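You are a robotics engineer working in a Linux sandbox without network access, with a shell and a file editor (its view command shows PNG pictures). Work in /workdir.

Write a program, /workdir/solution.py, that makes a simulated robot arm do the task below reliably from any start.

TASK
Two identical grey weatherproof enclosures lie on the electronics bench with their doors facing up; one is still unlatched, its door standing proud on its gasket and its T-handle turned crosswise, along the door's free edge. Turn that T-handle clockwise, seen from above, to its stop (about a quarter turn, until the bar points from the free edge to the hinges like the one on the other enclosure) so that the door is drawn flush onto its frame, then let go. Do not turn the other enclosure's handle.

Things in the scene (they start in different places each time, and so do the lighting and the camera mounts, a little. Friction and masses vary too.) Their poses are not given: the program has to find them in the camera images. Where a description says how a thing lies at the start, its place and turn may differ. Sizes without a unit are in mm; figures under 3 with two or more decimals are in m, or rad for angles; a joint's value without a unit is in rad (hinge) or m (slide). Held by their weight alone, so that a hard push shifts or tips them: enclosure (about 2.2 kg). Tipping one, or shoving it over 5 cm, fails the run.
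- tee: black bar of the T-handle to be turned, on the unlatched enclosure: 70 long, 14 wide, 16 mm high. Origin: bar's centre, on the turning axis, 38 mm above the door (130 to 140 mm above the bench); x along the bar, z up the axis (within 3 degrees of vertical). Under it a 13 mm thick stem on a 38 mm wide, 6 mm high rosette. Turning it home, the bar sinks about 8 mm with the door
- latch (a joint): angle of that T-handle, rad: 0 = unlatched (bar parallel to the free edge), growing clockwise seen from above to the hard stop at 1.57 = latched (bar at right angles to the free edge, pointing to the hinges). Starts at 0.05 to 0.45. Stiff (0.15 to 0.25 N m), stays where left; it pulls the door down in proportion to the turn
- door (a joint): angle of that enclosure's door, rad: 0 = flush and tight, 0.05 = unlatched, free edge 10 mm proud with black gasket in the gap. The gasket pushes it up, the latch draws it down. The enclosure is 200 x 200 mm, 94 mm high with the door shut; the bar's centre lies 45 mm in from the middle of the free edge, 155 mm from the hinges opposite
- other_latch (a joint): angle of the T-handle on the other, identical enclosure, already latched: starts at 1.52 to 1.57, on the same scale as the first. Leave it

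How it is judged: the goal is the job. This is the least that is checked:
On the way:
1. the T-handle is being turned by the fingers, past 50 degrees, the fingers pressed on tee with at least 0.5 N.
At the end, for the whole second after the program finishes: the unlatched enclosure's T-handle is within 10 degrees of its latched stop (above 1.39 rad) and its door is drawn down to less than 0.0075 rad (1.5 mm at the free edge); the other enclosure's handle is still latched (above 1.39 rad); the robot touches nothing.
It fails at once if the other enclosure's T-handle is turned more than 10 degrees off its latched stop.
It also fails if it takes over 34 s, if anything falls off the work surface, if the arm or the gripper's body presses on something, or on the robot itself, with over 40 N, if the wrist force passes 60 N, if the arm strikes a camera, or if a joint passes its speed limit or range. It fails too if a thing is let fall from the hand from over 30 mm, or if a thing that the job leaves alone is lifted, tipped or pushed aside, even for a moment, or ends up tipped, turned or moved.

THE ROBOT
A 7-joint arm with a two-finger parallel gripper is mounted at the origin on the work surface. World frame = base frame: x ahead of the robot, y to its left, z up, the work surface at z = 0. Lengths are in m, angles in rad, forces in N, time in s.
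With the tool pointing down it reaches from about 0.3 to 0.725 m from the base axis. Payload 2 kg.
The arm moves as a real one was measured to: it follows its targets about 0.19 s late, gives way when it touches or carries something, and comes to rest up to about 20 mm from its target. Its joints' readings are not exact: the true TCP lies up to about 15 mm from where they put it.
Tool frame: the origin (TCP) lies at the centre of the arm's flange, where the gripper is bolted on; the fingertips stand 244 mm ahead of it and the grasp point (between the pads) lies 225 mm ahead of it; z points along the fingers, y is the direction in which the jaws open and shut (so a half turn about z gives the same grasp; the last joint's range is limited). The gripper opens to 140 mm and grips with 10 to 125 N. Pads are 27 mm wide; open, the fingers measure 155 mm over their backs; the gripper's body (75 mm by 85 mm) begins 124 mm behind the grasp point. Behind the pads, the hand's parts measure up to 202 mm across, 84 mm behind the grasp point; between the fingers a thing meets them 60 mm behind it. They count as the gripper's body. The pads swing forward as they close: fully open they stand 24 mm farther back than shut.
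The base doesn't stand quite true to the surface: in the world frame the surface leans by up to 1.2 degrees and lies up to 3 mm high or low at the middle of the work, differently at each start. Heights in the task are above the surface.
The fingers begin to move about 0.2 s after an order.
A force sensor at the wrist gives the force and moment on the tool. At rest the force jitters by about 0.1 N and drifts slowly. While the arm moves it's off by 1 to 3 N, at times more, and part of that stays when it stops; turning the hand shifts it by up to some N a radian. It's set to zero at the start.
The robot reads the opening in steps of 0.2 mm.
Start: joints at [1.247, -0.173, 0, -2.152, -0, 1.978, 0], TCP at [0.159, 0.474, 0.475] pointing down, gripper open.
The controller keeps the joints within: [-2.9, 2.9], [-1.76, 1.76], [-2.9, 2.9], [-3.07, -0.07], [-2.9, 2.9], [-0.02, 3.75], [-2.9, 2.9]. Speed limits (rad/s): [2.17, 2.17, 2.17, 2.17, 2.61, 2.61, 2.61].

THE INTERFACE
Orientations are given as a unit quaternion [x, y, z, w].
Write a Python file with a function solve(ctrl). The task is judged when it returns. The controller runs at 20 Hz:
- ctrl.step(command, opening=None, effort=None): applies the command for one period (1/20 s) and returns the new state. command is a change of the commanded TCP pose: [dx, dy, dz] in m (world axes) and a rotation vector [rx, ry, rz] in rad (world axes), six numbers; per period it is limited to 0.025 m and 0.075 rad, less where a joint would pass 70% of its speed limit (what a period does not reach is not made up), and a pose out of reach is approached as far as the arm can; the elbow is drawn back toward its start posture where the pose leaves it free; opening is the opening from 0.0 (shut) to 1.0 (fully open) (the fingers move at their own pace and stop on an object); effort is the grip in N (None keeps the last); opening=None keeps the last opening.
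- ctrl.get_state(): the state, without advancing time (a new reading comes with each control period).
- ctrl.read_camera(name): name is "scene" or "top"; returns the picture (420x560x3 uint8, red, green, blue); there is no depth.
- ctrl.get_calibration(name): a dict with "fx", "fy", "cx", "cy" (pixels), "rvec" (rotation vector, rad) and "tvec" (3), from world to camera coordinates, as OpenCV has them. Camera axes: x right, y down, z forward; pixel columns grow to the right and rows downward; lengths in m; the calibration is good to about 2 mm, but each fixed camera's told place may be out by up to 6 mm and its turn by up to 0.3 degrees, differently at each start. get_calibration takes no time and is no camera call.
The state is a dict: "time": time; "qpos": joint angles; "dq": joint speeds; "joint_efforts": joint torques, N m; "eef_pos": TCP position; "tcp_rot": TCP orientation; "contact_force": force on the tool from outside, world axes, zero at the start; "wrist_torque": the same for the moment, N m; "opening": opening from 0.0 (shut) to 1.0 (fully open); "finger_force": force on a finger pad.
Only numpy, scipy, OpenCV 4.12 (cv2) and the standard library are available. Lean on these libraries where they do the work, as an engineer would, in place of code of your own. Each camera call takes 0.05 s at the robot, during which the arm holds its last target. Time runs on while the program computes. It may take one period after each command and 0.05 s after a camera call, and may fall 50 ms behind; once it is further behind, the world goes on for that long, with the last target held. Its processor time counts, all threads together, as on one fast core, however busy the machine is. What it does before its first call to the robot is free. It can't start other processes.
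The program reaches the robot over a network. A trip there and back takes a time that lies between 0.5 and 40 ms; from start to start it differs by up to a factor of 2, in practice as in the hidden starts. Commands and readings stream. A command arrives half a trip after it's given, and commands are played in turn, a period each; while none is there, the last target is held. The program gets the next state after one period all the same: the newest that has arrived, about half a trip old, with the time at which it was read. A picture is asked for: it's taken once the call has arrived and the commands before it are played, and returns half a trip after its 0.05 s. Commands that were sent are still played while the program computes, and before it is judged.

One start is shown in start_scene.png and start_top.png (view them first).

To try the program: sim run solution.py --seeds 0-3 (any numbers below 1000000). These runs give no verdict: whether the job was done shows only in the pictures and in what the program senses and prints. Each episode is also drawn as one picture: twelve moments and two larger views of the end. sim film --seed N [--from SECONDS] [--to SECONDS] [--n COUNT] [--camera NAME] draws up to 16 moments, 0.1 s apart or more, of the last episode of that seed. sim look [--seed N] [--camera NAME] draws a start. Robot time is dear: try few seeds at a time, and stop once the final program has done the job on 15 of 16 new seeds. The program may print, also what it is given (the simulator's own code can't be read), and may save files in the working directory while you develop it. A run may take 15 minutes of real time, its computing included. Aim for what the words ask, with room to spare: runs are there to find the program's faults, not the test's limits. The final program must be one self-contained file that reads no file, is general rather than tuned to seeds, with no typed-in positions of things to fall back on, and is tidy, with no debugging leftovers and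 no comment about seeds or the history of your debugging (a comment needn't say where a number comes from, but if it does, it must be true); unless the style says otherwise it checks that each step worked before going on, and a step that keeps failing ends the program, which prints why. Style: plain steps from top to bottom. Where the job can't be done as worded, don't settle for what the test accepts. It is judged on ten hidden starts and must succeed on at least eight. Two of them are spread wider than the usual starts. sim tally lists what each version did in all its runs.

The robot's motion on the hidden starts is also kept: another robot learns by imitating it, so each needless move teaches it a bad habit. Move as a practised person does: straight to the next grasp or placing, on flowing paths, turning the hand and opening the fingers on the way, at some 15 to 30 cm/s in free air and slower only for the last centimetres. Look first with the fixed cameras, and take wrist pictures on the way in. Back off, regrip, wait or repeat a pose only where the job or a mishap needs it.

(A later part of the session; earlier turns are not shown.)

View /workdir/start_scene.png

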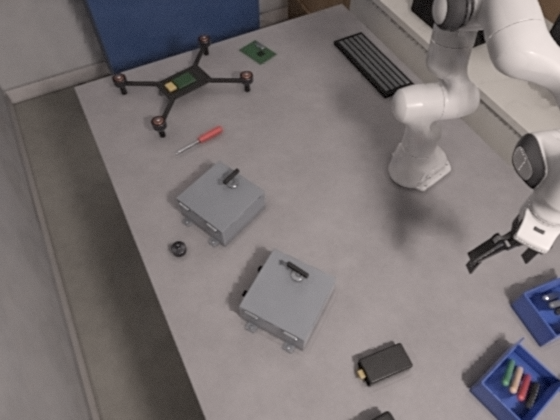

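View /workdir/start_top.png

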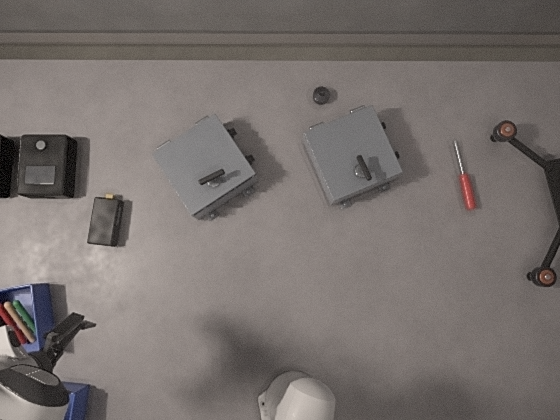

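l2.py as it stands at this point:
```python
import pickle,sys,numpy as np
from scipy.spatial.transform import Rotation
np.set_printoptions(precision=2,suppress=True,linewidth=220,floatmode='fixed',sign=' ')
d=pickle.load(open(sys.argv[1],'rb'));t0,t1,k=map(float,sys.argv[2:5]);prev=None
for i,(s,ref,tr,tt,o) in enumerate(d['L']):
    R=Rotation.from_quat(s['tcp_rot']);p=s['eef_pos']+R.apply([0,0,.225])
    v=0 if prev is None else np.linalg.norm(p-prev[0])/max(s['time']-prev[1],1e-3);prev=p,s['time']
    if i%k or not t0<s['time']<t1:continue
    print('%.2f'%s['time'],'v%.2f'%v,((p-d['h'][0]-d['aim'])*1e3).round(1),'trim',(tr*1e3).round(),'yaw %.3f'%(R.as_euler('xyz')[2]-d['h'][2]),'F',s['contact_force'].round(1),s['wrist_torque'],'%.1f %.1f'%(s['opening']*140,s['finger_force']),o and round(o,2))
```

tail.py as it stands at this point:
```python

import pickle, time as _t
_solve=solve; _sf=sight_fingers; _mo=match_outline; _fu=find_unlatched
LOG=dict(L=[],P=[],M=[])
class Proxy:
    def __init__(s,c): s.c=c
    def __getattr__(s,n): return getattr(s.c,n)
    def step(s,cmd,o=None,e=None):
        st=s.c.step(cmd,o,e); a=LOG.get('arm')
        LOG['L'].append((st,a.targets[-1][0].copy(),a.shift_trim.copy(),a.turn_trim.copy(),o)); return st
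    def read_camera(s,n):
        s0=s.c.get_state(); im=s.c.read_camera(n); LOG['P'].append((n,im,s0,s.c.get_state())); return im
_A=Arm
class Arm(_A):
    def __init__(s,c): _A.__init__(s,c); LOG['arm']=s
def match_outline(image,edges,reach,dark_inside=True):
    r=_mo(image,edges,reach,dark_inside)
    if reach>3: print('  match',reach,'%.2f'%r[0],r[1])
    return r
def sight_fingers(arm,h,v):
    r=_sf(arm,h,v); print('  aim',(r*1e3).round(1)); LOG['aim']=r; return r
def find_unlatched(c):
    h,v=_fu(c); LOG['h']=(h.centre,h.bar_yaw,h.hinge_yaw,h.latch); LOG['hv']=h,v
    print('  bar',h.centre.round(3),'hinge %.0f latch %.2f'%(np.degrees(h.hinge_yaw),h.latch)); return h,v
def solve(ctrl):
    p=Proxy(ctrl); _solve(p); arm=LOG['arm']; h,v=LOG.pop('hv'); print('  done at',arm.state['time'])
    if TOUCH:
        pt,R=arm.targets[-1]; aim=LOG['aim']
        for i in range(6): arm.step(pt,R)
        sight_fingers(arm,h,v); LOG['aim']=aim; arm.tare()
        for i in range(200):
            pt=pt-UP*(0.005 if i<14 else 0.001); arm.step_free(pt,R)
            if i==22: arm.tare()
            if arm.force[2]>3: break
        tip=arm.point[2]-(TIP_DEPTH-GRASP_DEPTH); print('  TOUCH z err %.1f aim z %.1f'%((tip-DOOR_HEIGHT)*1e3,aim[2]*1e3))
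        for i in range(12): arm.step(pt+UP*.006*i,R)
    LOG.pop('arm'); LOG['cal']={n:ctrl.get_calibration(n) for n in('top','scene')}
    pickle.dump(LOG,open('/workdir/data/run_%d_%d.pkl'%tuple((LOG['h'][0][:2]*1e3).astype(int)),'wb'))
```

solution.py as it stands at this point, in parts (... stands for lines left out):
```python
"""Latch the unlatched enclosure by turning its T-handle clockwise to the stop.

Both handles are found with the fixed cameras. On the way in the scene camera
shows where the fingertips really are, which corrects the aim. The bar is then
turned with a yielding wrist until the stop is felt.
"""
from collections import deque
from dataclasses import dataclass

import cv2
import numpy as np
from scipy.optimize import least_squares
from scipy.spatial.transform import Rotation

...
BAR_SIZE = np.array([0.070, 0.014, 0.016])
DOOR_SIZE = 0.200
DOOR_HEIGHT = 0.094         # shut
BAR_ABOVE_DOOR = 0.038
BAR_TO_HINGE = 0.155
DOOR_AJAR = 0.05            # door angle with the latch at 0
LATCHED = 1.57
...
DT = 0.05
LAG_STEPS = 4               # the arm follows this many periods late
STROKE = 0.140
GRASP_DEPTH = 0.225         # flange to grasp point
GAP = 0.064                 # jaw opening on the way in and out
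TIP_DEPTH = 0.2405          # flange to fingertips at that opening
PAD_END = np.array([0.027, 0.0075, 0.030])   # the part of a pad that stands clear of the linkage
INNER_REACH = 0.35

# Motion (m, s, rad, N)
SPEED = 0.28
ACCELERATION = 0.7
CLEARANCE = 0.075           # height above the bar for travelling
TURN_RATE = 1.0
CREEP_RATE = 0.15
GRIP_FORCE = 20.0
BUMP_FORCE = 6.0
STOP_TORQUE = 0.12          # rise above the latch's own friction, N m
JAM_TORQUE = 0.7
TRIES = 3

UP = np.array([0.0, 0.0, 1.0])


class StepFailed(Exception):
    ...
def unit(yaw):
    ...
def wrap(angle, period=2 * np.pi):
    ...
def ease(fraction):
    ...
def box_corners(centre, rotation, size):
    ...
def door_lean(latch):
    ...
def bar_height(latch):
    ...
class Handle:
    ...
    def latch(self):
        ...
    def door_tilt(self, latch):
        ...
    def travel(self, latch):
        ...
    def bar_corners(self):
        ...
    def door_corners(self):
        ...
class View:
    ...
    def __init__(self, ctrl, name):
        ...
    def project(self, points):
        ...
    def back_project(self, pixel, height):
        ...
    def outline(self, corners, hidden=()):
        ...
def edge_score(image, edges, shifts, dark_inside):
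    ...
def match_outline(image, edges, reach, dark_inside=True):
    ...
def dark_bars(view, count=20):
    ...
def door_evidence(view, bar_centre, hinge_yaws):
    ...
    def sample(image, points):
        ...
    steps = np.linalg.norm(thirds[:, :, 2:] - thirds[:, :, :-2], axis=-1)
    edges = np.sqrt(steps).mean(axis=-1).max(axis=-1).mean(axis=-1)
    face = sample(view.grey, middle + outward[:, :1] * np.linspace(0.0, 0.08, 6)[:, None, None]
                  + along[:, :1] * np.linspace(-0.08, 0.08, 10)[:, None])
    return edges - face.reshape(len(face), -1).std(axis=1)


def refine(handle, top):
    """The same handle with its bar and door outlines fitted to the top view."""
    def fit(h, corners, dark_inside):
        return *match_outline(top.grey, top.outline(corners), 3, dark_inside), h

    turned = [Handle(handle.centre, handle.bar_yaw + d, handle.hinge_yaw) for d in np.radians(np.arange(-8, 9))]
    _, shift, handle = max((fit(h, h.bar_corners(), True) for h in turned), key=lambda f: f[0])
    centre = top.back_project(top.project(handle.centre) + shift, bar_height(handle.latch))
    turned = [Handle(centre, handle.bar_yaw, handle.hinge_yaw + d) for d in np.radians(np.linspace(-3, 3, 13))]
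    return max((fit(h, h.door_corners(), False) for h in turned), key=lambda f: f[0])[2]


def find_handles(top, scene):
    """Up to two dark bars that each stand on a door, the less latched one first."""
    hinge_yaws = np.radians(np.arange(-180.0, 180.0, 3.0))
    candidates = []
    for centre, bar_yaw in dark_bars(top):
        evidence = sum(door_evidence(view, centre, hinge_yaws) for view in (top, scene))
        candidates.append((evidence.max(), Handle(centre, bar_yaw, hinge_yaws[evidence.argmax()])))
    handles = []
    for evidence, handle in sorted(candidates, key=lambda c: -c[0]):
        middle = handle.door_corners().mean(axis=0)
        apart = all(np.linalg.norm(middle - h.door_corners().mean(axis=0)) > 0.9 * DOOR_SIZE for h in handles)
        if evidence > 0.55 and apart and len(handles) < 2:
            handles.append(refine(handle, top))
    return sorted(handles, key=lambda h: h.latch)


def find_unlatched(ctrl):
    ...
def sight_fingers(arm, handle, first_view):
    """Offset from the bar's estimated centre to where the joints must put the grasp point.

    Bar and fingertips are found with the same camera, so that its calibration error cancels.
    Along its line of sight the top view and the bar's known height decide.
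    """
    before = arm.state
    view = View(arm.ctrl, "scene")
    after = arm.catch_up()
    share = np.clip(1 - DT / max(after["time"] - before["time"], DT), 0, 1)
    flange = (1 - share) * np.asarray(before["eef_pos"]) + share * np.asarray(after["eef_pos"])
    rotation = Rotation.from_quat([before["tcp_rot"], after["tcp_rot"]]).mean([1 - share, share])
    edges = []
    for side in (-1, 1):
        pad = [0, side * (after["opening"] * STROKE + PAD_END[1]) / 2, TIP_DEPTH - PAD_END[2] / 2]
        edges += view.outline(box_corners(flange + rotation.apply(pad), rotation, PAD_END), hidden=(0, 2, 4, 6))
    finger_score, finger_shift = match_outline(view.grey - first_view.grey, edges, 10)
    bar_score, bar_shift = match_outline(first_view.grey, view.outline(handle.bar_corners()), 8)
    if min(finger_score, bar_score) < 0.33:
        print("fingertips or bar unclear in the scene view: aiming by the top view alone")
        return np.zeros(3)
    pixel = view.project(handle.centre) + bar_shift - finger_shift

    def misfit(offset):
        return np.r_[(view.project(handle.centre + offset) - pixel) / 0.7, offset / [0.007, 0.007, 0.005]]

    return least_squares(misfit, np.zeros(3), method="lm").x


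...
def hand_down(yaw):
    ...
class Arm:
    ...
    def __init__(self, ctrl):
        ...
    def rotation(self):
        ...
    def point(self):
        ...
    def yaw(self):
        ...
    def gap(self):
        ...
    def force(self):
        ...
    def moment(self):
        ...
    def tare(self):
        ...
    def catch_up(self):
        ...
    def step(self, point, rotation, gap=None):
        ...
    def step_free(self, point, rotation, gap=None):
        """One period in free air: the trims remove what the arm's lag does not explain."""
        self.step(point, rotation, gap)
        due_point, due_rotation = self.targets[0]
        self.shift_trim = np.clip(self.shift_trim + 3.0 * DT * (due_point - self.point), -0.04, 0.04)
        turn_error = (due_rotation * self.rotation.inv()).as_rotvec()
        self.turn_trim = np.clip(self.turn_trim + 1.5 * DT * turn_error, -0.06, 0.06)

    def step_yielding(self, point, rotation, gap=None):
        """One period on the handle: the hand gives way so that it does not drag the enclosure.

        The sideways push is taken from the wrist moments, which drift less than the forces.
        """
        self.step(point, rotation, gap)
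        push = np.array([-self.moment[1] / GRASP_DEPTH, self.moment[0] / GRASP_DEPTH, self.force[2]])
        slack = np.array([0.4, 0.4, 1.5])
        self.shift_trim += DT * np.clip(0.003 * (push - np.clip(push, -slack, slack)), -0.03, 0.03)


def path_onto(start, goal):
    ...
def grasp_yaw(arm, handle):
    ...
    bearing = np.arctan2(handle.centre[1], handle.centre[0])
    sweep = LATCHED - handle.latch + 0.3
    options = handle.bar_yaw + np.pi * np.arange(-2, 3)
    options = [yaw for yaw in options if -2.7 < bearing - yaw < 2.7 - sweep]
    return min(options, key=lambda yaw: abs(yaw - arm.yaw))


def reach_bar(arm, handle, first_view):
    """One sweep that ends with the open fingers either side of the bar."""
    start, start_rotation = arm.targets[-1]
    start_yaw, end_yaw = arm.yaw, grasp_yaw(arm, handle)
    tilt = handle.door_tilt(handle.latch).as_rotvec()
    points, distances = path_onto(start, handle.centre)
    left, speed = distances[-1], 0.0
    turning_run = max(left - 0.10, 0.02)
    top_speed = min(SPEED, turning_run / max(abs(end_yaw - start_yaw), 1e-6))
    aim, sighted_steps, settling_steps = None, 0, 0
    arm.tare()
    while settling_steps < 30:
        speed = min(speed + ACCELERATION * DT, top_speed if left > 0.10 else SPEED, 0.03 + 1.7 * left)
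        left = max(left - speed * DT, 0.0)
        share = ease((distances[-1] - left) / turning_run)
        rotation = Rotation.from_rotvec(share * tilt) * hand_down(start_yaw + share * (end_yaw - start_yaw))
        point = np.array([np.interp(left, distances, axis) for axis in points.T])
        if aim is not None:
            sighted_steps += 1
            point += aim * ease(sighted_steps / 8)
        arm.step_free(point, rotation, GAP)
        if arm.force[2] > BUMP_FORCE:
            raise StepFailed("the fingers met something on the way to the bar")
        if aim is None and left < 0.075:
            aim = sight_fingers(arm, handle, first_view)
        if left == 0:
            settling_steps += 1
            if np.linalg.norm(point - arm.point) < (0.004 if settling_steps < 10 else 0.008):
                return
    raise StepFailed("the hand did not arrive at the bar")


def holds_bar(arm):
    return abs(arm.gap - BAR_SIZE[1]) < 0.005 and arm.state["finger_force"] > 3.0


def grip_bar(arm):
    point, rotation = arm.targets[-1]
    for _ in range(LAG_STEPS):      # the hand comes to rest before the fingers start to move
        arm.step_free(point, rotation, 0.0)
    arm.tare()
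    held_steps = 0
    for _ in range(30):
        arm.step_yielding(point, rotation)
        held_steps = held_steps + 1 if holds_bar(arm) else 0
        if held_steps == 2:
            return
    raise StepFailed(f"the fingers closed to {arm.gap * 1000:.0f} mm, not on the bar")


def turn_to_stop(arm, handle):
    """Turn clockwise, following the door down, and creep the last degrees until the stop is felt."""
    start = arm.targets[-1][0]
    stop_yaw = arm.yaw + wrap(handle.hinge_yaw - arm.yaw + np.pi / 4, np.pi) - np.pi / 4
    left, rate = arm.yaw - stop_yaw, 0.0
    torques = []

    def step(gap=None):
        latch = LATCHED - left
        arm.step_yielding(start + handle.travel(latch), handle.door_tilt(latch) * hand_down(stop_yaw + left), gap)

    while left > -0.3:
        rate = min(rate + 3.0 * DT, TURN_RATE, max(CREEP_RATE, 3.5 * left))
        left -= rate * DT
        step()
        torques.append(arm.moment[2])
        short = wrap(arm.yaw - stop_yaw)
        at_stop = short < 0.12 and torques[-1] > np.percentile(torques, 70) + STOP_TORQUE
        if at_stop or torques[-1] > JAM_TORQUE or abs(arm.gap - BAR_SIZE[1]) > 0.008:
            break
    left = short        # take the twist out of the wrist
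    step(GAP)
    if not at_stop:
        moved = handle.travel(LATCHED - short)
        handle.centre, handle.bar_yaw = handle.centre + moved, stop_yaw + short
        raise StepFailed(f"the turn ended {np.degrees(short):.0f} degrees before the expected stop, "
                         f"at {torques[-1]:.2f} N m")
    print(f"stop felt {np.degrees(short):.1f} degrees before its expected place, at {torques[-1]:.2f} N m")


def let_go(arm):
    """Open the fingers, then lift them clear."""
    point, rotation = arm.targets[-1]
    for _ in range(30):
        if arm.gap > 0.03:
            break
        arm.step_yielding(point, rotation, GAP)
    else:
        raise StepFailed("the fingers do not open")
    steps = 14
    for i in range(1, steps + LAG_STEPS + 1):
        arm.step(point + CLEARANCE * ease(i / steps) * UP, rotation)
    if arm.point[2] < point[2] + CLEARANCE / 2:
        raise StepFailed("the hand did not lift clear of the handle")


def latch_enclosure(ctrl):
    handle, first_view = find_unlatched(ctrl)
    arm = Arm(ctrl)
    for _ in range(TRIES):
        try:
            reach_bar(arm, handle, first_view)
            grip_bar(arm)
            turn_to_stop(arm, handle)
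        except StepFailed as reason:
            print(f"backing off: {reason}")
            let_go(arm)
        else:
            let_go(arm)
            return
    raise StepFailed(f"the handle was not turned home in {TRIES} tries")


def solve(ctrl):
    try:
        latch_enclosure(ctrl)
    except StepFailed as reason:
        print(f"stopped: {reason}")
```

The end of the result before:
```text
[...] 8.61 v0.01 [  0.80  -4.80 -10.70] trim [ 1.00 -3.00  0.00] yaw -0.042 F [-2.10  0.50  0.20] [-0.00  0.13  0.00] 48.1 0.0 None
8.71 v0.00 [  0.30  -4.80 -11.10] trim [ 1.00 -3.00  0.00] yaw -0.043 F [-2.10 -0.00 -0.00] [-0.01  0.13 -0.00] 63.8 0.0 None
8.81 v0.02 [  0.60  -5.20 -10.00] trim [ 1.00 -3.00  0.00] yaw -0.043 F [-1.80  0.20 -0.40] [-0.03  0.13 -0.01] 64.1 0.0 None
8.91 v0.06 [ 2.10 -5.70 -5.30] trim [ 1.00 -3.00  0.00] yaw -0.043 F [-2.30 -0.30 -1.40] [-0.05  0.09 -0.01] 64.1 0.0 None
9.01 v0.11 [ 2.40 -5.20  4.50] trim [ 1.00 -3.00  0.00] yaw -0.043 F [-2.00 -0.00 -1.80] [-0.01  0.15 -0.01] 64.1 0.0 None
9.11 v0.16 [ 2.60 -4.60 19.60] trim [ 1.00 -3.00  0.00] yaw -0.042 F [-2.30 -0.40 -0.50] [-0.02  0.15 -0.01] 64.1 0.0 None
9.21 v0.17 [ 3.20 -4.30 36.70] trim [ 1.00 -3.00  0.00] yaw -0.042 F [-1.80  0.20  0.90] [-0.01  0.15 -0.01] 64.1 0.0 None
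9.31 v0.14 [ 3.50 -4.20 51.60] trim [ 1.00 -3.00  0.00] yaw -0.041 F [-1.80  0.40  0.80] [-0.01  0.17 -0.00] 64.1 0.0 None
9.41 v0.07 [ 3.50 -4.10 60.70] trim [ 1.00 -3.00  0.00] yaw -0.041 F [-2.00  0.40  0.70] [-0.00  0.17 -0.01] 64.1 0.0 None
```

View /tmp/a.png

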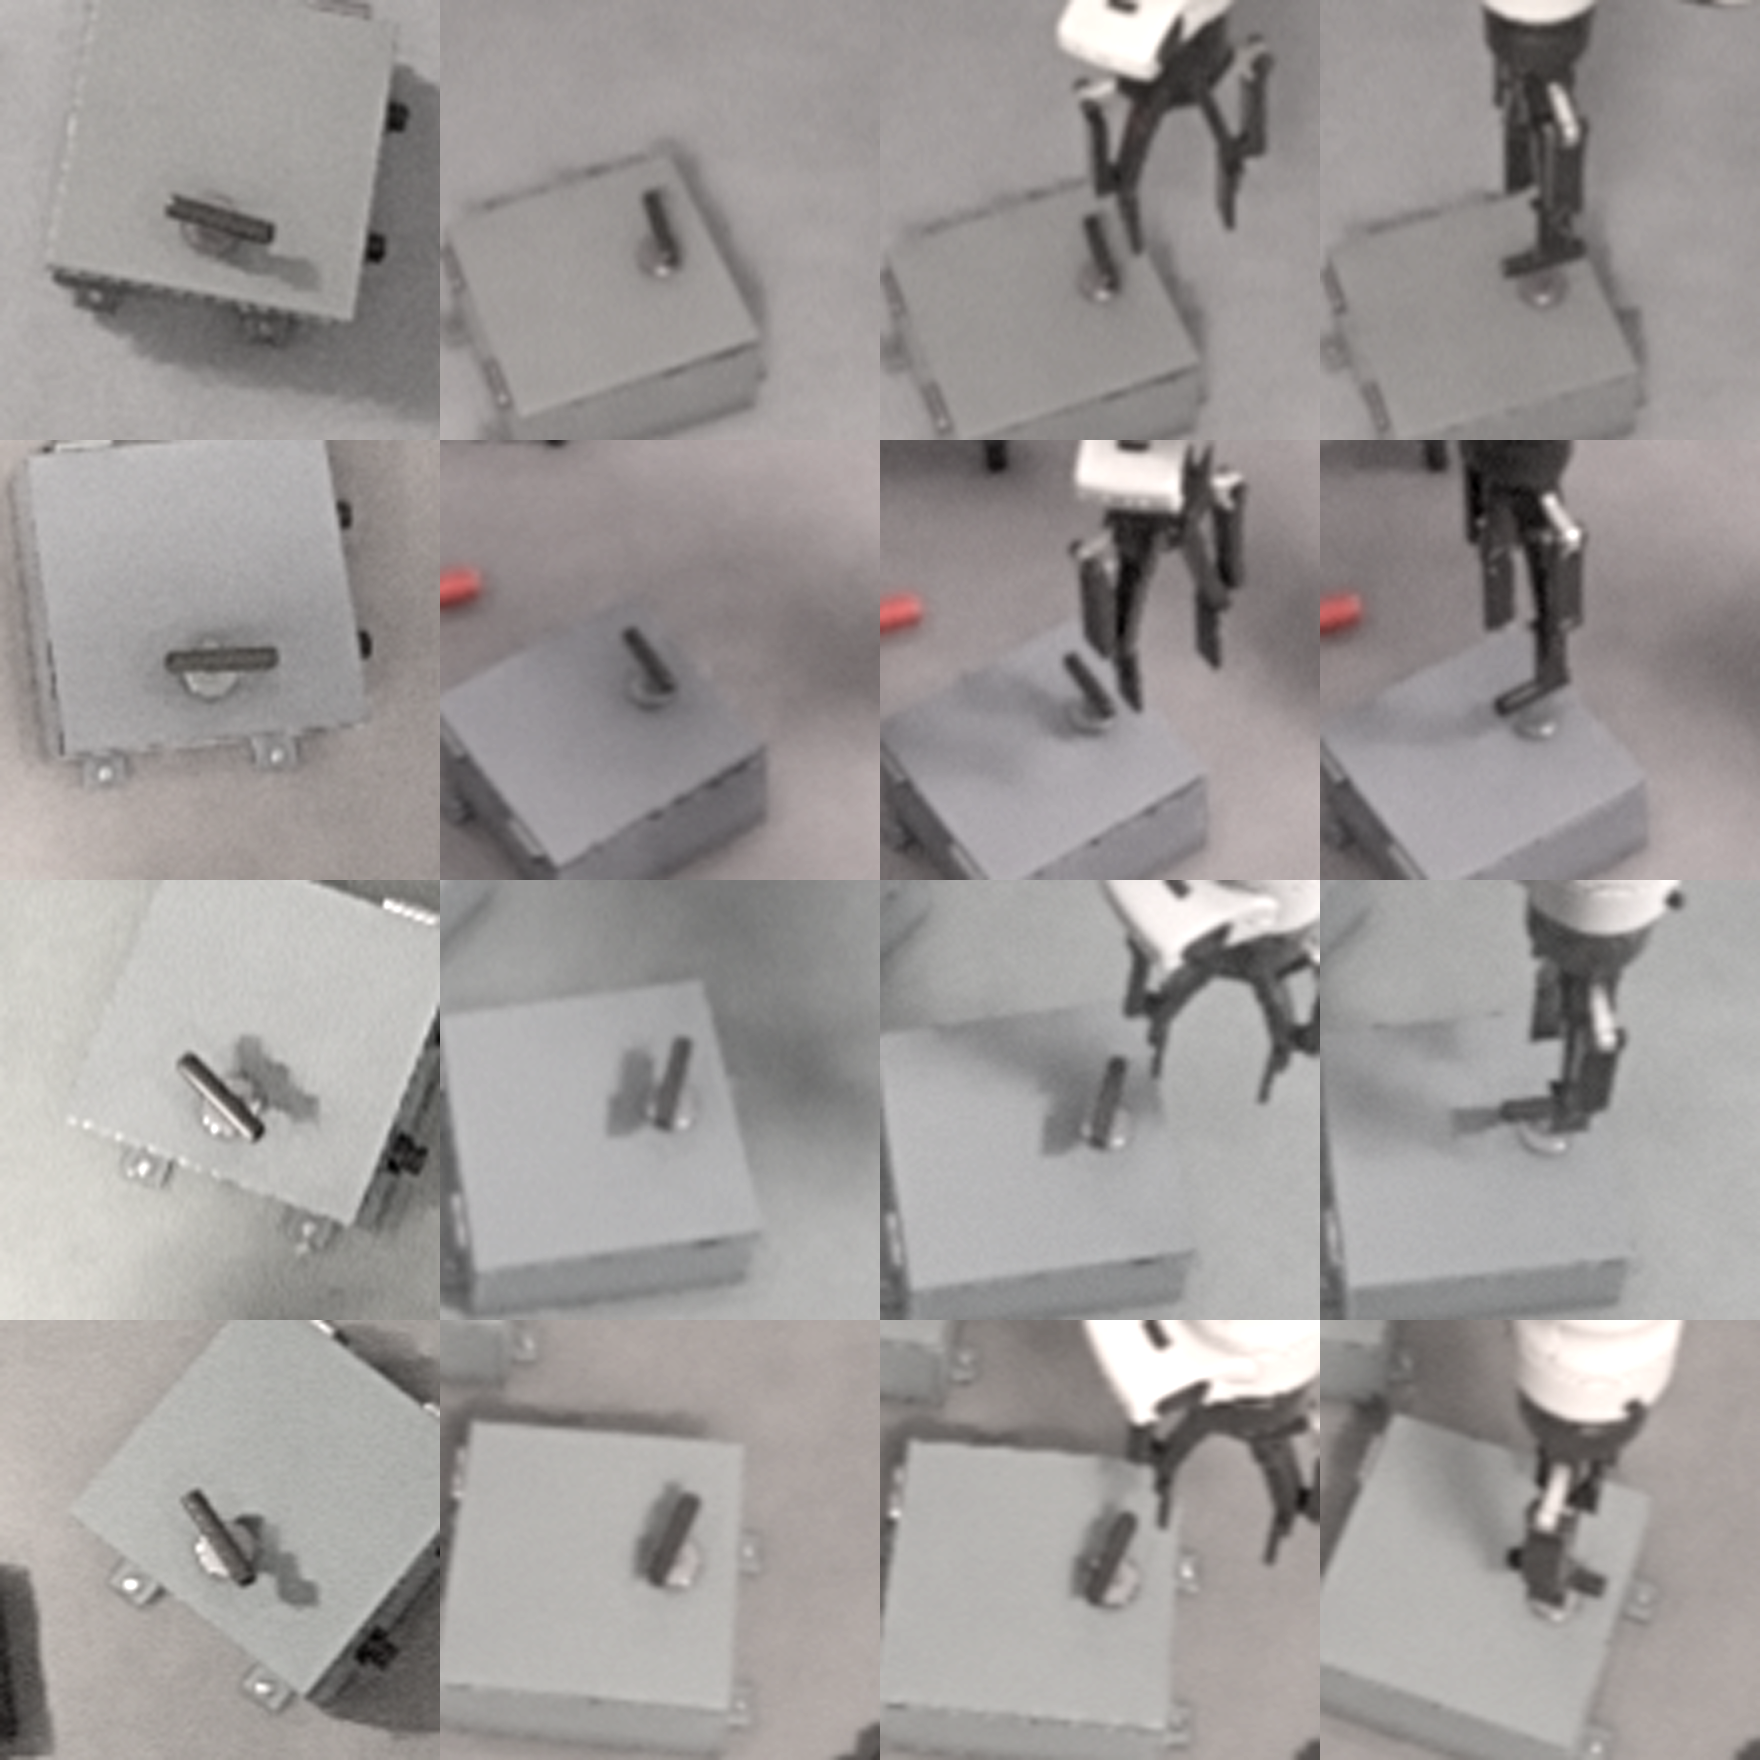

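```bash
cd /workdir; cat > chk.py <<'E'
import pickle,sys,cv2,numpy as np,solution as S
class C:
    def __init__(s,c,im):s.c=c;s.im=im
    def get_calibration(s,n):return s.c
    def read_camera(s,n):return s.im
for f in sys.argv[1:]:
    d=pickle.load(open(f,'rb'));c,b,y,l=d['h'];out=[]
    for (n,im,_,_),shut in ((d['P'][1],0),(d['P'][-1],1)):
        v=S.View(C(d['cal'][n],im),n);R=[]
        for a in np.arange(-20,8,.25):
            h=S.Handle(c,b,y+np.radians(a))
            if shut:h=S.Handle(c+h.travel(1.57),h.hinge_yaw,h.hinge_yaw)
            R.append((*S.match_outline(v.grey,v.outline(h.door_corners()),9,False),a))
        out.append(max(R,key=lambda r:r[0]))
    print(f,'door yaw change %.2f'%(out[1][2]-out[0][2]),out)
E
python3 chk.py data/run_*; python3 l2.py data/run_407_-121.pkl 7.2 8.3 1;python3 l2.py data/run_450_239.pkl 6.0 7 1; sim film --seed 2 --from 3.8 --to 8.4 --n 8 --camera scene
```

```text
data/run_407_-121.pkl door yaw change 0.75 [(np.float32(0.43265232), array([0.25, 2.5 ]), np.float64(0.5)), (np.float32(0.33840993), array([1., 2.]), np.float64(1.25))]
data/run_433_-230.pkl door yaw change -0.25 [(np.float32(0.39661992), array([-8.  ,  3.25]), np.float64(-0.75)), (np.float32(0.40424874), array([-2.25,  0.  ]), np.float64(-1.0))]
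data/run_450_239.pkl door yaw change -2.25 [(np.float32(0.44815785), array([ 3.75, -3.75]), np.float64(1.5)), (np.float32(0.36635014), array([ 4.5 , -3.25]), np.float64(-0.75))]
data/run_538_250.pkl door yaw change -13.50 [(np.float32(0.47228256), array([3.5, 0.5]), np.float64(0.75)), (np.float32(0.44976634), array([4.25, 2.5 ]), np.float64(-12.75))]
7.21 v0.00 [ 1.40 -3.50 -6.70] trim [ 2.00 -0.00  2.00] yaw 0.040 F [-0.70 -1.40  0.80] [-0.10 -0.00  0.22] 13.2 20.5 None
7.26 v0.00 [ 1.40 -3.50 -6.70] trim [ 2.00 -0.00  2.00] yaw 0.032 F [-0.70 -1.80  0.60] [-0.11 -0.00  0.21] 13.2 20.5 None
7.31 v0.00 [ 1.30 -3.60 -6.70] trim [ 2.00 -0.00  2.00] yaw 0.025 F [-1.00 -1.90  0.30] [-0.10 -0.01  0.21] 13.2 20.5 None
7.36 v0.00 [ 1.30 -3.60 -6.80] trim [ 2.00 -0.00  2.00] yaw 0.017 F [-1.10 -1.70  0.40] [-0.11 -0.01  0.21] 13.2 20.5 None
7.41 v0.00 [ 1.30 -3.60 -6.80] trim [ 2.00 -0.00  2.00] yaw 0.010 F [-0.90 -1.50  0.30] [-0.10 -0.03  0.22] 13.2 20.5 None
7.46 v0.00 [ 1.30 -3.60 -6.80] trim [ 2.00 -0.00  2.00] yaw 0.002 F [-1.20 -1.70  0.30] [-0.11 -0.03  0.22] 13.2 20.5 None
7.51 v0.00 [ 1.30 -3.70 -6.90] trim [ 2.00 -0.00  2.00] yaw -0.005 F [-0.80 -1.80  0.10] [-0.11 -0.05  0.21] 13.2 20.5 None
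7.56 v0.00 [ 1.30 -3.70 -6.90] trim [ 2.00 -0.00  2.00] yaw -0.013 F [-0.70 -1.80  0.50] [-0.08 -0.05  0.24] 13.2 20.6 None
7.61 v0.00 [ 1.30 -3.70 -6.90] trim [ 2.00 -0.00  2.00] yaw -0.019 F [-0.80 -1.80  0.50] [-0.09 -0.04  0.40] 13.2 21.5 None
7.66 v0.00 [ 1.30 -3.50 -6.90] trim [ 2.00 -0.00  2.00] yaw -0.024 F [-0.60 -1.40  0.50] [ 0.06 -0.11  0.41] 13.2 21.8 0.46
7.71 v0.01 [ 1.50 -3.10 -6.90] trim [ 2.00 -0.00  2.00] yaw -0.029 F [-0.40 -1.10  0.50] [ 0.16 -0.16  0.30] 13.2 21.1 0.46
7.76 v0.01 [ 1.60 -2.70 -6.90] trim [ 2.00 -0.00  2.00] yaw -0.027 F [-1.20 -2.90  0.40] [-0.66  0.08  0.17] 13.2 20.5 0.46
7.81 v0.00 [ 1.60 -2.70 -6.90] trim [ 2.00 -1.00  2.00] yaw -0.025 F [-1.30 -2.70  0.90] [-0.48  0.09  0.05] 13.2 20.5 0.46
7.86 v0.01 [ 1.40 -2.60 -7.10] trim [ 2.00 -1.00  2.00] yaw -0.024 F [ 0.10 -1.10 -0.20] [ 0.02  0.03 -0.02] 21.2 0.0 0.46
7.91 v0.01 [ 1.10 -2.10 -7.40] trim [ 2.00 -1.00  2.00] yaw -0.023 F [ 0.20 -1.00 -0.30] [ 0.00  0.05 -0.01] 33.5 0.0 0.46
7.96 v0.01 [ 0.90 -1.60 -7.70] trim [ 2.00 -1.00  2.00] yaw -0.022 F [-0.00 -0.90 -0.20] [-0.00  0.10 -0.01] 46.1 0.0 None
8.01 v0.01 [ 0.70 -1.10 -7.90] trim [ 2.00 -1.00  2.00] yaw -0.021 F [-0.10 -0.80 -0.30] [ 0.01  0.12  0.00] 58.6 0.0 None
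8.06 v0.01 [ 0.70 -0.80 -8.00] trim [ 2.00 -1.00  2.00] yaw -0.020 F [ 0.20 -0.90 -0.30] [-0.01  0.10 -0.01] 63.8 0.0 None
8.11 v0.01 [ 0.90 -0.60 -7.90] trim [ 2.00 -1.00  2.00] yaw -0.020 F [ 0.20 -1.00 -0.40] [-0.01  0.09 -0.01] 64.1 0.0 None
8.16 v0.01 [ 1.20 -0.40 -7.30] trim [ 2.00 -1.00  2.00] yaw -0.019 F [ 0.00 -1.00 -1.20] [-0.01  0.10 -0.01] 64.1 0.0 None
8.21 v0.03 [ 1.80 -0.40 -6.00] trim [ 2.00 -1.00  2.00] yaw -0.019 F [-0.40 -1.20 -1.60] [-0.00  0.11 -0.01] 64.1 0.0 None
8.26 v0.05 [ 2.70 -0.50 -3.60] trim [ 2.00 -1.00  2.00] yaw -0.018 F [-0.50 -0.50 -1.30] [-0.01  0.09 -0.01] 64.1 0.0 None
6.01 v0.00 [ 0.40  2.90 -5.00] trim [ 0.00 -1.00  3.00] yaw 0.030 F [ 1.30 -3.40  0.80] [-0.19 -0.25  0.19] 13.2 24.3 None
6.06 v0.00 [ 0.40  2.90 -5.00] trim [ 0.00 -1.00  3.00] yaw 0.022 F [ 1.10 -3.70  0.90] [-0.26 -0.16  0.19] 13.2 24.4 None
6.11 v0.00 [ 0.40  2.90 -5.00] trim [ 0.00 -1.00  3.00] yaw 0.015 F [ 1.30 -3.30  0.30] [-0.16 -0.25  0.19] 13.2 24.3 None
6.16 v0.00 [ 0.30  2.90 -5.10] trim [ 1.00 -1.00  3.00] yaw 0.007 F [ 1.20 -3.30  0.30] [-0.17 -0.27  0.19] 13.2 24.3 None
6.21 v0.00 [ 0.30  2.80 -5.10] trim [ 1.00 -1.00  3.00] yaw -0.000 F [ 1.30 -3.70  0.30] [-0.15 -0.28  0.18] 13.2 24.3 None
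6.26 v0.00 [ 0.30  2.80 -5.10] trim [ 1.00 -1.00  3.00] yaw -0.007 F [ 1.10 -3.70  0.50] [-0.12 -0.22  0.27] 13.2 24.5 None
6.31 v0.00 [ 0.40  2.90 -5.10] trim [ 1.00 -1.00  3.00] yaw -0.013 F [ 1.40 -3.00 -0.60] [ 0.09 -0.35  0.35] 13.2 24.7 None
6.36 v0.01 [ 0.50  3.30 -5.10] trim [ 1.00 -1.00  3.00] yaw -0.019 F [ 2.00 -3.00 -0.40] [ 0.05 -0.41  0.31] 13.2 24.5 0.46
6.41 v0.01 [ 0.70  3.60 -5.10] trim [ 1.00 -1.00  3.00] yaw -0.024 F [ 2.20 -3.10 -0.60] [ 0.04 -0.47  0.23] 13.2 24.4 0.46
6.46 v0.00 [ 0.70  3.60 -5.10] trim [ 1.00 -1.00  3.00] yaw -0.022 F [ 1.80 -3.40 -0.20] [-0.05 -0.37  0.10] 13.2 24.2 0.46
6.51 v0.00 [ 0.70  3.60 -5.10] trim [ 1.00 -1.00  3.00] yaw -0.020 F [ 1.60 -3.80  0.40] [-0.16 -0.37 -0.01] 13.2 24.2 0.46
6.56 v0.01 [ 0.50  3.60 -5.30] trim [ 1.00 -1.00  3.00] yaw -0.019 F [ 1.00 -3.60 -0.50] [-0.13  0.17 -0.04] 21.2 0.0 0.46
6.61 v0.01 [ 0.20  3.70 -5.50] trim [ 1.00 -1.00  3.00] yaw -0.019 F [ 1.80 -3.00 -0.30] [-0.09  0.05 -0.03] 33.5 0.0 0.46
6.66 v0.00 [-0.00  3.70 -5.60] trim [ 1.00 -1.00  3.00] yaw -0.018 F [ 2.00 -2.90  0.10] [-0.09 -0.00 -0.02] 46.1 0.0 None
6.71 v0.00 [-0.10  3.80 -5.70] trim [ 1.00 -1.00  3.00] yaw -0.018 F [ 1.80 -2.90 -0.20] [-0.10  0.01 -0.03] 58.6 0.0 None
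6.76 v0.00 [-0.10  3.80 -5.60] trim [ 1.00 -1.00  3.00] yaw -0.018 F [ 1.90 -3.00  0.00] [-0.10  0.00 -0.03] 63.8 0.0 None
6.81 v0.00 [-0.10  3.80 -5.60] trim [ 1.00 -1.00  3.00] yaw -0.018 F [ 2.00 -3.10 -0.40] [-0.10  0.01 -0.03] 64.1 0.0 None
6.86 v0.01 [ 0.10  3.90 -5.10] trim [ 1.00 -1.00  3.00] yaw -0.018 F [ 1.80 -3.00 -0.70] [-0.11  0.02 -0.03] 64.1 0.0 None
6.91 v0.03 [ 0.50  4.20 -3.80] trim [ 1.00 -1.00  3.00] yaw -0.018 F [ 1.60 -2.80 -0.60] [-0.11  0.03 -0.03] 64.1 0.0 None
6.96 v0.05 [ 1.20  4.60 -1.40] trim [ 1.00 -1.00  3.00] yaw -0.018 F [ 1.60 -3.30 -1.00] [-0.11 -0.00 -0.03] 64.1 0.0 None
picture: /workdir/pics/part_0_2.png
```

```bash
cd /workdir; python3 - <<'E'
s=open('solution.py').read()
def rep(a,b):
    global s
    assert s.count(a)==1,a
    s=s.replace(a,b)
rep('''GRIP_FORCE = 20.0
''','''GRIP_FORCE = 30.0
PRESS_FORCE = 8.0           # keeps the enclosure from turning with its handle
''')
rep('STOP_TORQUE = 0.12 ','STOP_TORQUE = 0.05 ')
rep('''INNER_REACH = 0.35
''','''INNER_REACH = 0.35
HAND_LOW = 0.006            # the hand tends to stand this much lower than the joints put it
''')
rep('''CLEARANCE = 0.075 ''','''GRASP_ABOVE = 0.003         # grasp point above the bar's centre, to keep the tips off the rosette
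CLEARANCE = 0.075 ''')
a=s.index('def refine(');b=s.index('def find_handles')
s=s[:a]+'''def fit_bar(handle, view):
    """The handle with its bar's place and yaw fitted to the view."""
    turned = [replace(handle, bar_yaw=handle.bar_yaw + d) for d in np.radians(np.arange(-8, 9))]
    fits = [match_outline(view.grey, view.outline(h.bar_corners()), 3) for h in turned]
    best = np.argmax([score for score, _ in fits])
    pixel = view.project(handle.centre) + fits[best][1]
    return replace(turned[best], centre=view.back_project(pixel, bar_height(turned[best].latch)))


def fit_door(handle, view, degrees, reach):
    """The handle with its door's yaw fitted to the view."""
    turned = [replace(handle, hinge_yaw=handle.hinge_yaw + d) for d in np.radians(np.arange(-degrees, degrees, 0.5))]
    return max(turned, key=lambda h: match_outline(view.grey, view.outline(h.door_corners()), reach, False)[0])


'''+s[b:]
rep('handles.append(refine(handle, top))','handles.append(fit_door(fit_bar(handle, top), top, degrees=3.5, reach=3))')
rep('import dataclass','import dataclass, replace')
rep('''        return np.r_[(view.project(handle.centre + offset) - pixel) / 0.7, offset / [0.007, 0.007, 0.005]]

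    return least_squares(misfit, np.zeros(3), method="lm").x''','''        return np.r_[(view.project(handle.centre + offset) - pixel) / 0.7, (offset - usual) / [0.007, 0.007, 0.005]]

    return least_squares(misfit, usual, method="lm").x''')
rep('''    if min(finger_score, bar_score) < 0.33:''','''    usual = HAND_LOW * UP
    if min(finger_score, bar_score) < 0.33:''')
rep('''alone")
        return np.zeros(3)''','''alone")
        return usual''')
rep('''def step_yielding(self, point, rotation, gap=None):
        """One period on the handle: the hand gives way so that it does not drag the enclosure.
''','''def step_yielding(self, point, rotation, gap=None, press=0.0):
        """One period on the handle: the hand presses down as told and gives way sideways.
''')
rep('self.force[2]])\n        slack = np.array([0.4, 0.4, 1.5])','self.force[2] - press])\n        slack = np.array([0.6, 0.6, 1.0])')
rep('path_onto(start, handle.centre)','path_onto(start, handle.centre + GRASP_ABOVE * UP)')
rep('''def reach_bar(arm, handle, first_view):
    """One sweep that ends with the open fingers either side of the bar."""''','''def reach_bar(arm, handle, first_view):
    """One sweep that ends with the open fingers either side of the bar.

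    The aim is corrected on the way, unless there is no first view of the bar as it now lies.
    """''')
rep('''            aim = sight_fingers(arm, handle, first_view)''','''            aim = sight_fingers(arm, handle, first_view) if first_view else np.zeros(3)''')
a=s.index('def grip_bar(');b=s.index('def let_go')
s=s[:a]+'''def grip_bar(arm):
    """Close the fingers, gently over the last centimetres."""
    point, rotation = arm.targets[-1]
    held_steps = 0
    for i in range(40):
        gap = max(0.040 - 0.004 * i, 0.0)
        if i < LAG_STEPS:       # the hand comes to rest before the fingers start to move
            arm.step_free(point, rotation, gap)
            arm.tare()
        else:
            arm.step_yielding(point, rotation, gap)
        held_steps = held_steps + 1 if holds_bar(arm) else 0
        if held_steps >= 2 and gap == 0:
            return
    raise StepFailed(f"the fingers closed to {arm.gap * 1000:.0f} mm, not on the bar")


def turn_to_stop(arm, handle):
    """Turn clockwise, following the door down, and creep the last degrees. True if the stop is felt."""
    start, rest_trim = arm.targets[-1][0], arm.shift_trim[2]
    stop_yaw = arm.yaw + wrap(handle.hinge_yaw - arm.yaw + np.pi / 4, np.pi) - np.pi / 4

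    def pose(left):
        latch = LATCHED - left
        return start + handle.travel(latch), handle.door_tilt(latch) * hand_down(stop_yaw + left)

    left, rate = arm.yaw - stop_yaw, 0.0
    torques = deque([np.inf], maxlen=8)
    while left > -0.25:
        rate = min(rate + 2.5 * DT, TURN_RATE, max(CREEP_RATE, 3.5 * (left + 0.02)))
        left -= rate * DT
        arm.step_yielding(*pose(left), press=PRESS_FORCE)
        torque, short = arm.moment[2], wrap(arm.yaw - stop_yaw)
        felt = short < 0.08 and torque > max(np.median(torques), 0.12) + STOP_TORQUE
        if felt or short < -0.10 or torque > JAM_TORQUE or abs(arm.gap - BAR_SIZE[1]) > 0.008:
            break
        torques.append(torque)
    arm.shift_trim[2] = rest_trim       # take the pressure and the twist off the handle
    arm.step(*pose(short))
    print(f"stop {'felt' if felt else 'not felt'}: {torque:.2f} N m, "
          f"{np.degrees(-short):+.1f} degrees from where it was expected")
    return felt


'''+s[b:]
rep("        arm.step_yielding(point, rotation, GAP)\n    else:","        arm.step(point, rotation, GAP)\n    else:")
a=s.index('def latch_enclosure(');b=s.index('def solve')
s=s[:a]+'''def latch_enclosure(ctrl):
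    handle, first_view = find_unlatched(ctrl)
    arm = Arm(ctrl)
    for _ in range(TRIES):
        try:
            reach_bar(arm, handle, first_view)
            grip_bar(arm)
        except StepFailed as reason:
            print(f"backing off: {reason}")
            let_go(arm)
            continue
        stop_felt = turn_to_stop(arm, handle)
        handle = replace(handle, centre=arm.point - GRASP_ABOVE * UP, bar_yaw=arm.yaw)
        let_go(arm)
        if stop_felt:
            return
        # The enclosure may have turned with its handle: look how the door lies now.
        handle, first_view = fit_door(handle, View(ctrl, "scene"), degrees=25, reach=12), None
        if handle.latch > LATCHED - 0.05:
            return
    raise StepFailed(f"the handle was not turned home in {TRIES} tries")


'''+s[b:]
rep("    arm.step(*pose(short))\n","    arm.step(*pose(short), GAP)\n")
open('solution.py','w').write(s)
E
sed -i "s/sight_fingers(arm,h,v); LOG\['aim'\]=aim; arm.tare()/p.read_camera('scene'); arm.catch_up(); arm.tare()/" tail.py
rm data/run_*; (cat solution.py; echo TOUCH=True; cat tail.py) > dev.py; sim run dev.py --seeds 2-7 | grep -v drawn; python3 chk.py data/run_* | cut -c1-50;python3 l2.py data/run_538_250.pkl 3.4 8 2
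```

```text
seed 2: ran (12.38 s, 0.59 s of it while the program computed)
  peaks (forces smoothed over 0.04 s; joint_speed as a share of its limit): {'wrist_N': 7.44, 'joint_speed': 0.4}
  printed:
      bar [0.539 0.25  0.138] hinge -37 latch 0.29
      match 10 0.66 [6.25 2.25]
      match 8 0.58 [3.5 0. ]
      aim [ 4.5 -6.5  6.5]
    stop felt: 0.43 N m, +0.9 degrees from where it was expected
      done at 7.8667
      TOUCH z err 11.8 aim z 6.5
seed 3: ran (13.62 s, 0.59 s of it while the program computed)
  peaks (forces smoothed over 0.04 s; joint_speed as a share of its limit): {'wrist_N': 9.13, 'joint_speed': 0.36}
  printed:
      bar [ 0.408 -0.121  0.139] hinge -10 latch 0.10
      match 10 0.68 [1.75 1.5 ]
      match 8 0.62 [0.5  2.25]
      aim [5.7 2.7 3.9]
    stop felt: 0.27 N m, +0.7 degrees from where it was expected
      done at 8.8083
      TOUCH z err 1.5 aim z 3.9
seed 4: ran (12.41 s, 0.59 s of it while the program computed)
  peaks (forces smoothed over 0.04 s; joint_speed as a share of its limit): {'wrist_N': 6.34, 'joint_speed': 0.39}
  printed:
      bar [0.508 0.212 0.138] hinge -18 latch 0.26
      match 10 0.67 [ 4.25 -0.5 ]
      match 8 0.54 [0.5 0. ]
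      aim [10.4 -2.   4.7]
    stop felt: 0.40 N m, +0.5 degrees from where it was expected
      done at 7.95
      TOUCH z err 10.3 aim z 4.7
seed 5: ran (13.46 s, 0.64 s of it while the program computed)
  peaks (forces smoothed over 0.04 s; joint_speed as a share of its limit): {'wrist_N': 8.18, 'joint_speed': 0.38}
  printed:
      bar [ 0.5   -0.128  0.138] hinge 15 latch 0.45
      match 10 0.76 [1.5  0.75]
      match 8 0.58 [-1.  1.]
      aim [8.  0.4 4.6]
    stop felt: 0.39 N m, +1.0 degrees from where it was expected
      done at 8.75
      TOUCH z err 4.2 aim z 4.6
seed 6: ran (12.49 s, 0.62 s of it while the program computed)
  peaks (forces smoothed over 0.04 s; joint_speed as a share of its limit): {'wrist_N': 6.56, 'joint_speed': 0.39}
  printed:
      bar [0.463 0.276 0.139] hinge -14 latch 0.10
      match 10 0.68 [2.   0.25]
      match 8 0.56 [-1.5  1. ]
      aim [10.3 -1.3  4.3]
    stop felt: 0.36 N m, +1.5 degrees from where it was expected
      done at 8.0833
      TOUCH z err 11.7 aim z 4.3
seed 7: ran (13.38 s, 0.62 s of it while the program computed)
  peaks (forces smoothed over 0.04 s; joint_speed as a share of its limit): {'wrist_N': 6.47, 'joint_speed': 0.38}
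  printed:
      bar [ 0.538 -0.057  0.139] hinge 0 latch 0.24
      match 10 0.48 [5.   1.75]
      match 8 0.59 [2.25 0.75]
      aim [ 6.4 -3.1  6.1]
    stop felt: 0.22 N m, +1.0 degrees from where it was expected
      done at 8.7833
      TOUCH z err 8.5 aim z 6.1
6 run
data/run_407_-121.pkl door yaw change -0.25 [(np.f
data/run_462_276.pkl door yaw change 0.25 [(np.flo
data/run_500_-128.pkl door yaw change -0.50 [(np.f
data/run_508_212.pkl door yaw change 0.50 [(np.flo
data/run_538_-56.pkl door yaw change -0.75 [(np.fl
data/run_538_250.pkl door yaw change -1.75 [(np.fl
3.42 v0.06 [  4.00   2.20  16.50] trim [ 3.00  5.00  1.00] yaw 1.282 F [ 0.20 -0.40  0.10] [-0.05 -0.05  0.00] 64.1 0.0 0.46
3.52 v0.06 [  3.30   2.30  10.60] trim [ 2.00  4.00 -0.00] yaw 1.283 F [ 0.30 -0.30  0.30] [-0.05 -0.05 -0.01] 64.1 0.0 0.46
3.62 v0.05 [ 2.10  1.90  5.50] trim [ 1.00  3.00 -1.00] yaw 1.283 F [-0.30 -0.80  0.10] [-0.07 -0.04 -0.01] 64.1 0.0 0.46
3.72 v0.03 [ 1.20  1.30  2.10] trim [ 1.00  3.00 -1.00] yaw 1.283 F [-0.50 -0.80 -0.10] [-0.07 -0.03 -0.01] 64.1 0.0 0.26
3.82 v0.02 [ 0.90  0.90  0.30] trim [ 0.00  3.00 -1.00] yaw 1.283 F [-0.50 -0.40  0.40] [-0.08 -0.04 -0.01] 64.1 0.0 0.2
3.92 v0.01 [ 1.00  0.70 -0.50] trim [ 0.00  2.00 -0.00] yaw 1.282 F [-0.50 -0.30  0.20] [-0.09 -0.05 -0.01] 43.8 0.0 0.14
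4.02 v0.00 [ 1.30  0.80 -0.80] trim [ 0.00  2.00 -0.00] yaw 1.282 F [-0.40 -0.50  0.00] [-0.09 -0.04 -0.01] 28.3 0.0 0.09
4.12 v0.00 [ 1.40  1.10 -0.90] trim [ 0.00  2.00 -0.00] yaw 1.282 F [-0.20 -0.70  0.50] [-0.10 -0.05  0.00] 20.3 0.0 0.03
4.22 v0.02 [ 0.50  3.10 -0.60] trim [ 0.00  3.00 -0.00] yaw 1.283 F [-2.00 -3.90 -0.10] [-1.67  0.26 -0.00] 13.2 26.2 0.0
4.32 v0.00 [ 0.50  3.00 -0.70] trim [-0.00  2.00 -0.00] yaw 1.282 F [-0.90 -0.50  2.40] [-0.35  0.10 -0.08] 13.0 30.1 None
4.42 v0.00 [ 0.50  3.00 -0.60] trim [-0.00  2.00 -2.00] yaw 1.281 F [-0.70 -0.10  2.00] [-0.14  0.13 -0.07] 13.0 30.1 None
4.52 v0.00 [ 0.60  2.90 -0.70] trim [-0.00  2.00 -3.00] yaw 1.281 F [-1.40  0.50  2.90] [ 0.03  0.30 -0.02] 13.0 30.2 None
4.62 v0.00 [ 0.60  2.90 -0.80] trim [-1.00  2.00 -5.00] yaw 1.264 F [-1.40 -0.30  3.90] [-0.18  0.36  0.19] 13.0 29.8 None
4.72 v0.00 [ 0.60  2.80 -1.00] trim [-1.00  1.00 -6.00] yaw 1.215 F [-1.20 -1.10  4.50] [-0.37  0.36  0.22] 13.0 29.9 None
4.82 v0.00 [ 0.70  2.70 -1.40] trim [-1.00  1.00 -7.00] yaw 1.138 F [-1.00 -1.30  4.70] [-0.69  0.29  0.25] 13.0 30.0 None
4.92 v0.01 [ 0.70  2.50 -1.90] trim [-1.00  0.00 -7.00] yaw 1.047 F [-1.40 -2.70  4.90] [-0.84  0.24  0.25] 13.0 30.0 None
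5.02 v0.01 [ 0.80  2.20 -2.40] trim [-2.00 -0.00 -8.00] yaw 0.950 F [-1.80 -1.40  4.90] [-0.67  0.30  0.24] 13.0 30.0 None
5.12 v0.01 [ 0.80  1.80 -2.90] trim [-2.00 -1.00 -9.00] yaw 0.850 F [-1.90 -1.80  5.30] [-0.50  0.35  0.22] 13.0 30.0 None
5.22 v0.01 [ 0.80  1.50 -3.40] trim [-2.00 -1.00 -9.00] yaw 0.750 F [-2.20 -1.20  5.60] [-0.34  0.41  0.22] 13.0 30.0 None
5.32 v0.01 [ 0.70  1.10 -3.90] trim [ -3.00  -1.00 -10.00] yaw 0.650 F [-1.90 -0.50  5.80] [-0.28  0.42  0.22] 13.0 29.9 None
5.42 v0.01 [ 0.50  0.80 -4.40] trim [ -3.00  -1.00 -10.00] yaw 0.549 F [-2.70 -0.30  6.80] [-0.26  0.41  0.22] 13.0 29.8 None
5.52 v0.01 [ 0.40  0.60 -4.90] trim [ -4.00  -1.00 -10.00] yaw 0.449 F [-2.80 -1.10  7.00] [-0.29  0.37  0.22] 13.0 29.8 None
5.62 v0.01 [ 0.20  0.30 -5.40] trim [ -4.00  -2.00 -11.00] yaw 0.350 F [-2.10 -1.50  7.10] [-0.29  0.34  0.22] 13.0 29.7 None
5.72 v0.01 [-0.00  0.00 -5.80] trim [ -4.00  -2.00 -11.00] yaw 0.260 F [-1.70 -1.90  7.30] [-0.27  0.32  0.21] 13.0 29.7 None
5.82 v0.00 [-0.20 -0.20 -6.10] trim [ -5.00  -2.00 -11.00] yaw 0.188 F [-2.00 -1.50  6.80] [-0.18  0.30  0.20] 13.0 29.7 None
5.92 v0.00 [-0.40 -0.40 -6.40] trim [ -5.00  -2.00 -11.00] yaw 0.136 F [-2.30 -1.30  6.70] [-0.12  0.24  0.19] 13.0 29.6 None
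6.02 v0.00 [-0.50 -0.40 -6.60] trim [ -5.00  -2.00 -11.00] yaw 0.099 F [-2.00 -1.30  6.80] [-0.18  0.23  0.18] 13.0 29.7 None
6.12 v0.00 [-0.60 -0.50 -6.70] trim [ -5.00  -2.00 -11.00] yaw 0.073 F [-1.90 -1.60  7.00] [-0.22  0.20  0.18] 13.0 29.7 None
6.22 v0.00 [-0.60 -0.50 -6.80] trim [ -5.00  -2.00 -11.00] yaw 0.053 F [-1.30 -2.10  7.00] [-0.26  0.17  0.19] 13.0 29.7 None
6.32 v0.00 [-0.70 -0.50 -6.90] trim [ -5.00  -2.00 -12.00] yaw 0.036 F [-1.10 -2.50  6.90] [-0.29  0.14  0.19] 13.0 29.7 None
6.42 v0.00 [-0.80 -0.50 -7.00] trim [ -5.00  -2.00 -12.00] yaw 0.021 F [-1.20 -2.40  6.90] [-0.32  0.12  0.19] 13.0 29.7 None
6.52 v0.00 [-0.80 -0.60 -7.00] trim [ -5.00  -2.00 -12.00] yaw 0.006 F [-1.80 -2.70  6.90] [-0.30  0.11  0.18] 13.0 29.7 None
6.62 v0.00 [-0.90 -0.60 -7.10] trim [ -5.00  -2.00 -12.00] yaw -0.009 F [-1.70 -2.40  6.60] [-0.28  0.08  0.18] 13.0 29.7 None
6.72 v0.01 [-0.70 -0.30 -7.10] trim [-5.00 -2.00 -0.00] yaw -0.020 F [-0.60 -1.40  6.20] [-0.11 -0.03  0.34] 13.0 29.7 0.46
6.82 v0.00 [-0.50  0.20 -6.90] trim [-5.00 -2.00 -0.00] yaw -0.023 F [ 1.50 -0.70  0.10] [ 0.14 -0.67  0.10] 13.0 29.1 0.46
6.92 v0.01 [-0.80  0.40 -7.10] trim [-5.00 -2.00 -0.00] yaw -0.019 F [-0.50 -0.60  0.20] [-0.03  0.06 -0.01] 21.0 0.0 0.46
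7.02 v0.02 [-2.20  1.70 -7.90] trim [-5.00 -2.00 -0.00] yaw -0.015 F [-0.80 -0.50  0.30] [ 0.02  0.07 -0.00] 45.8 0.0 None
7.12 v0.01 [-3.10  2.80 -8.20] trim [-5.00 -2.00 -0.00] yaw -0.012 F [-0.90 -0.30  0.10] [ 0.05  0.06 -0.00] 63.8 0.0 None
7.22 v0.01 [-3.10  3.20 -7.60] trim [-5.00 -2.00 -0.00] yaw -0.011 F [-1.20 -0.10 -0.40] [ 0.01  0.09 -0.01] 64.1 0.0 None
7.32 v0.05 [-2.40  3.30 -3.50] trim [-5.00 -2.00 -0.00] yaw -0.009 F [-1.70 -0.50 -1.30] [ 0.02  0.04 -0.01] 64.1 0.0 None
7.42 v0.11 [-3.00  3.00  6.30] trim [-5.00 -2.00 -0.00] yaw -0.007 F [-0.80 -0.70 -1.40] [ 0.00  0.09 -0.00] 64.1 0.0 None
7.52 v0.16 [-3.40  3.00 21.70] trim [-5.00 -2.00 -0.00] yaw -0.005 F [-0.40 -0.30 -0.90] [ 0.01  0.08 -0.00] 64.1 0.0 None
7.62 v0.18 [-3.50  3.30 39.20] trim [-5.00 -2.00 -0.00] yaw -0.003 F [-0.80 -0.90  0.70] [ 0.01  0.08 -0.01] 64.1 0.0 None
7.72 v0.14 [-3.60  3.40 54.60] trim [-5.00 -2.00 -0.00] yaw -0.001 F [-0.90 -0.40  0.40] [-0.00  0.09 -0.01] 64.1 0.0 None
7.82 v0.08 [-3.70  3.40 64.30] trim [-5.00 -2.00 -0.00] yaw -0.001 F [-1.40 -0.30  1.30] [-0.02  0.10 -0.01] 64.1 0.0 None
7.92 v0.01 [-4.00  3.30 67.10] trim [-5.00 -2.00 -0.00] yaw -0.000 F [-1.20 -0.60  0.70] [-0.02  0.10 -0.01] 64.1 0.0 None
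```

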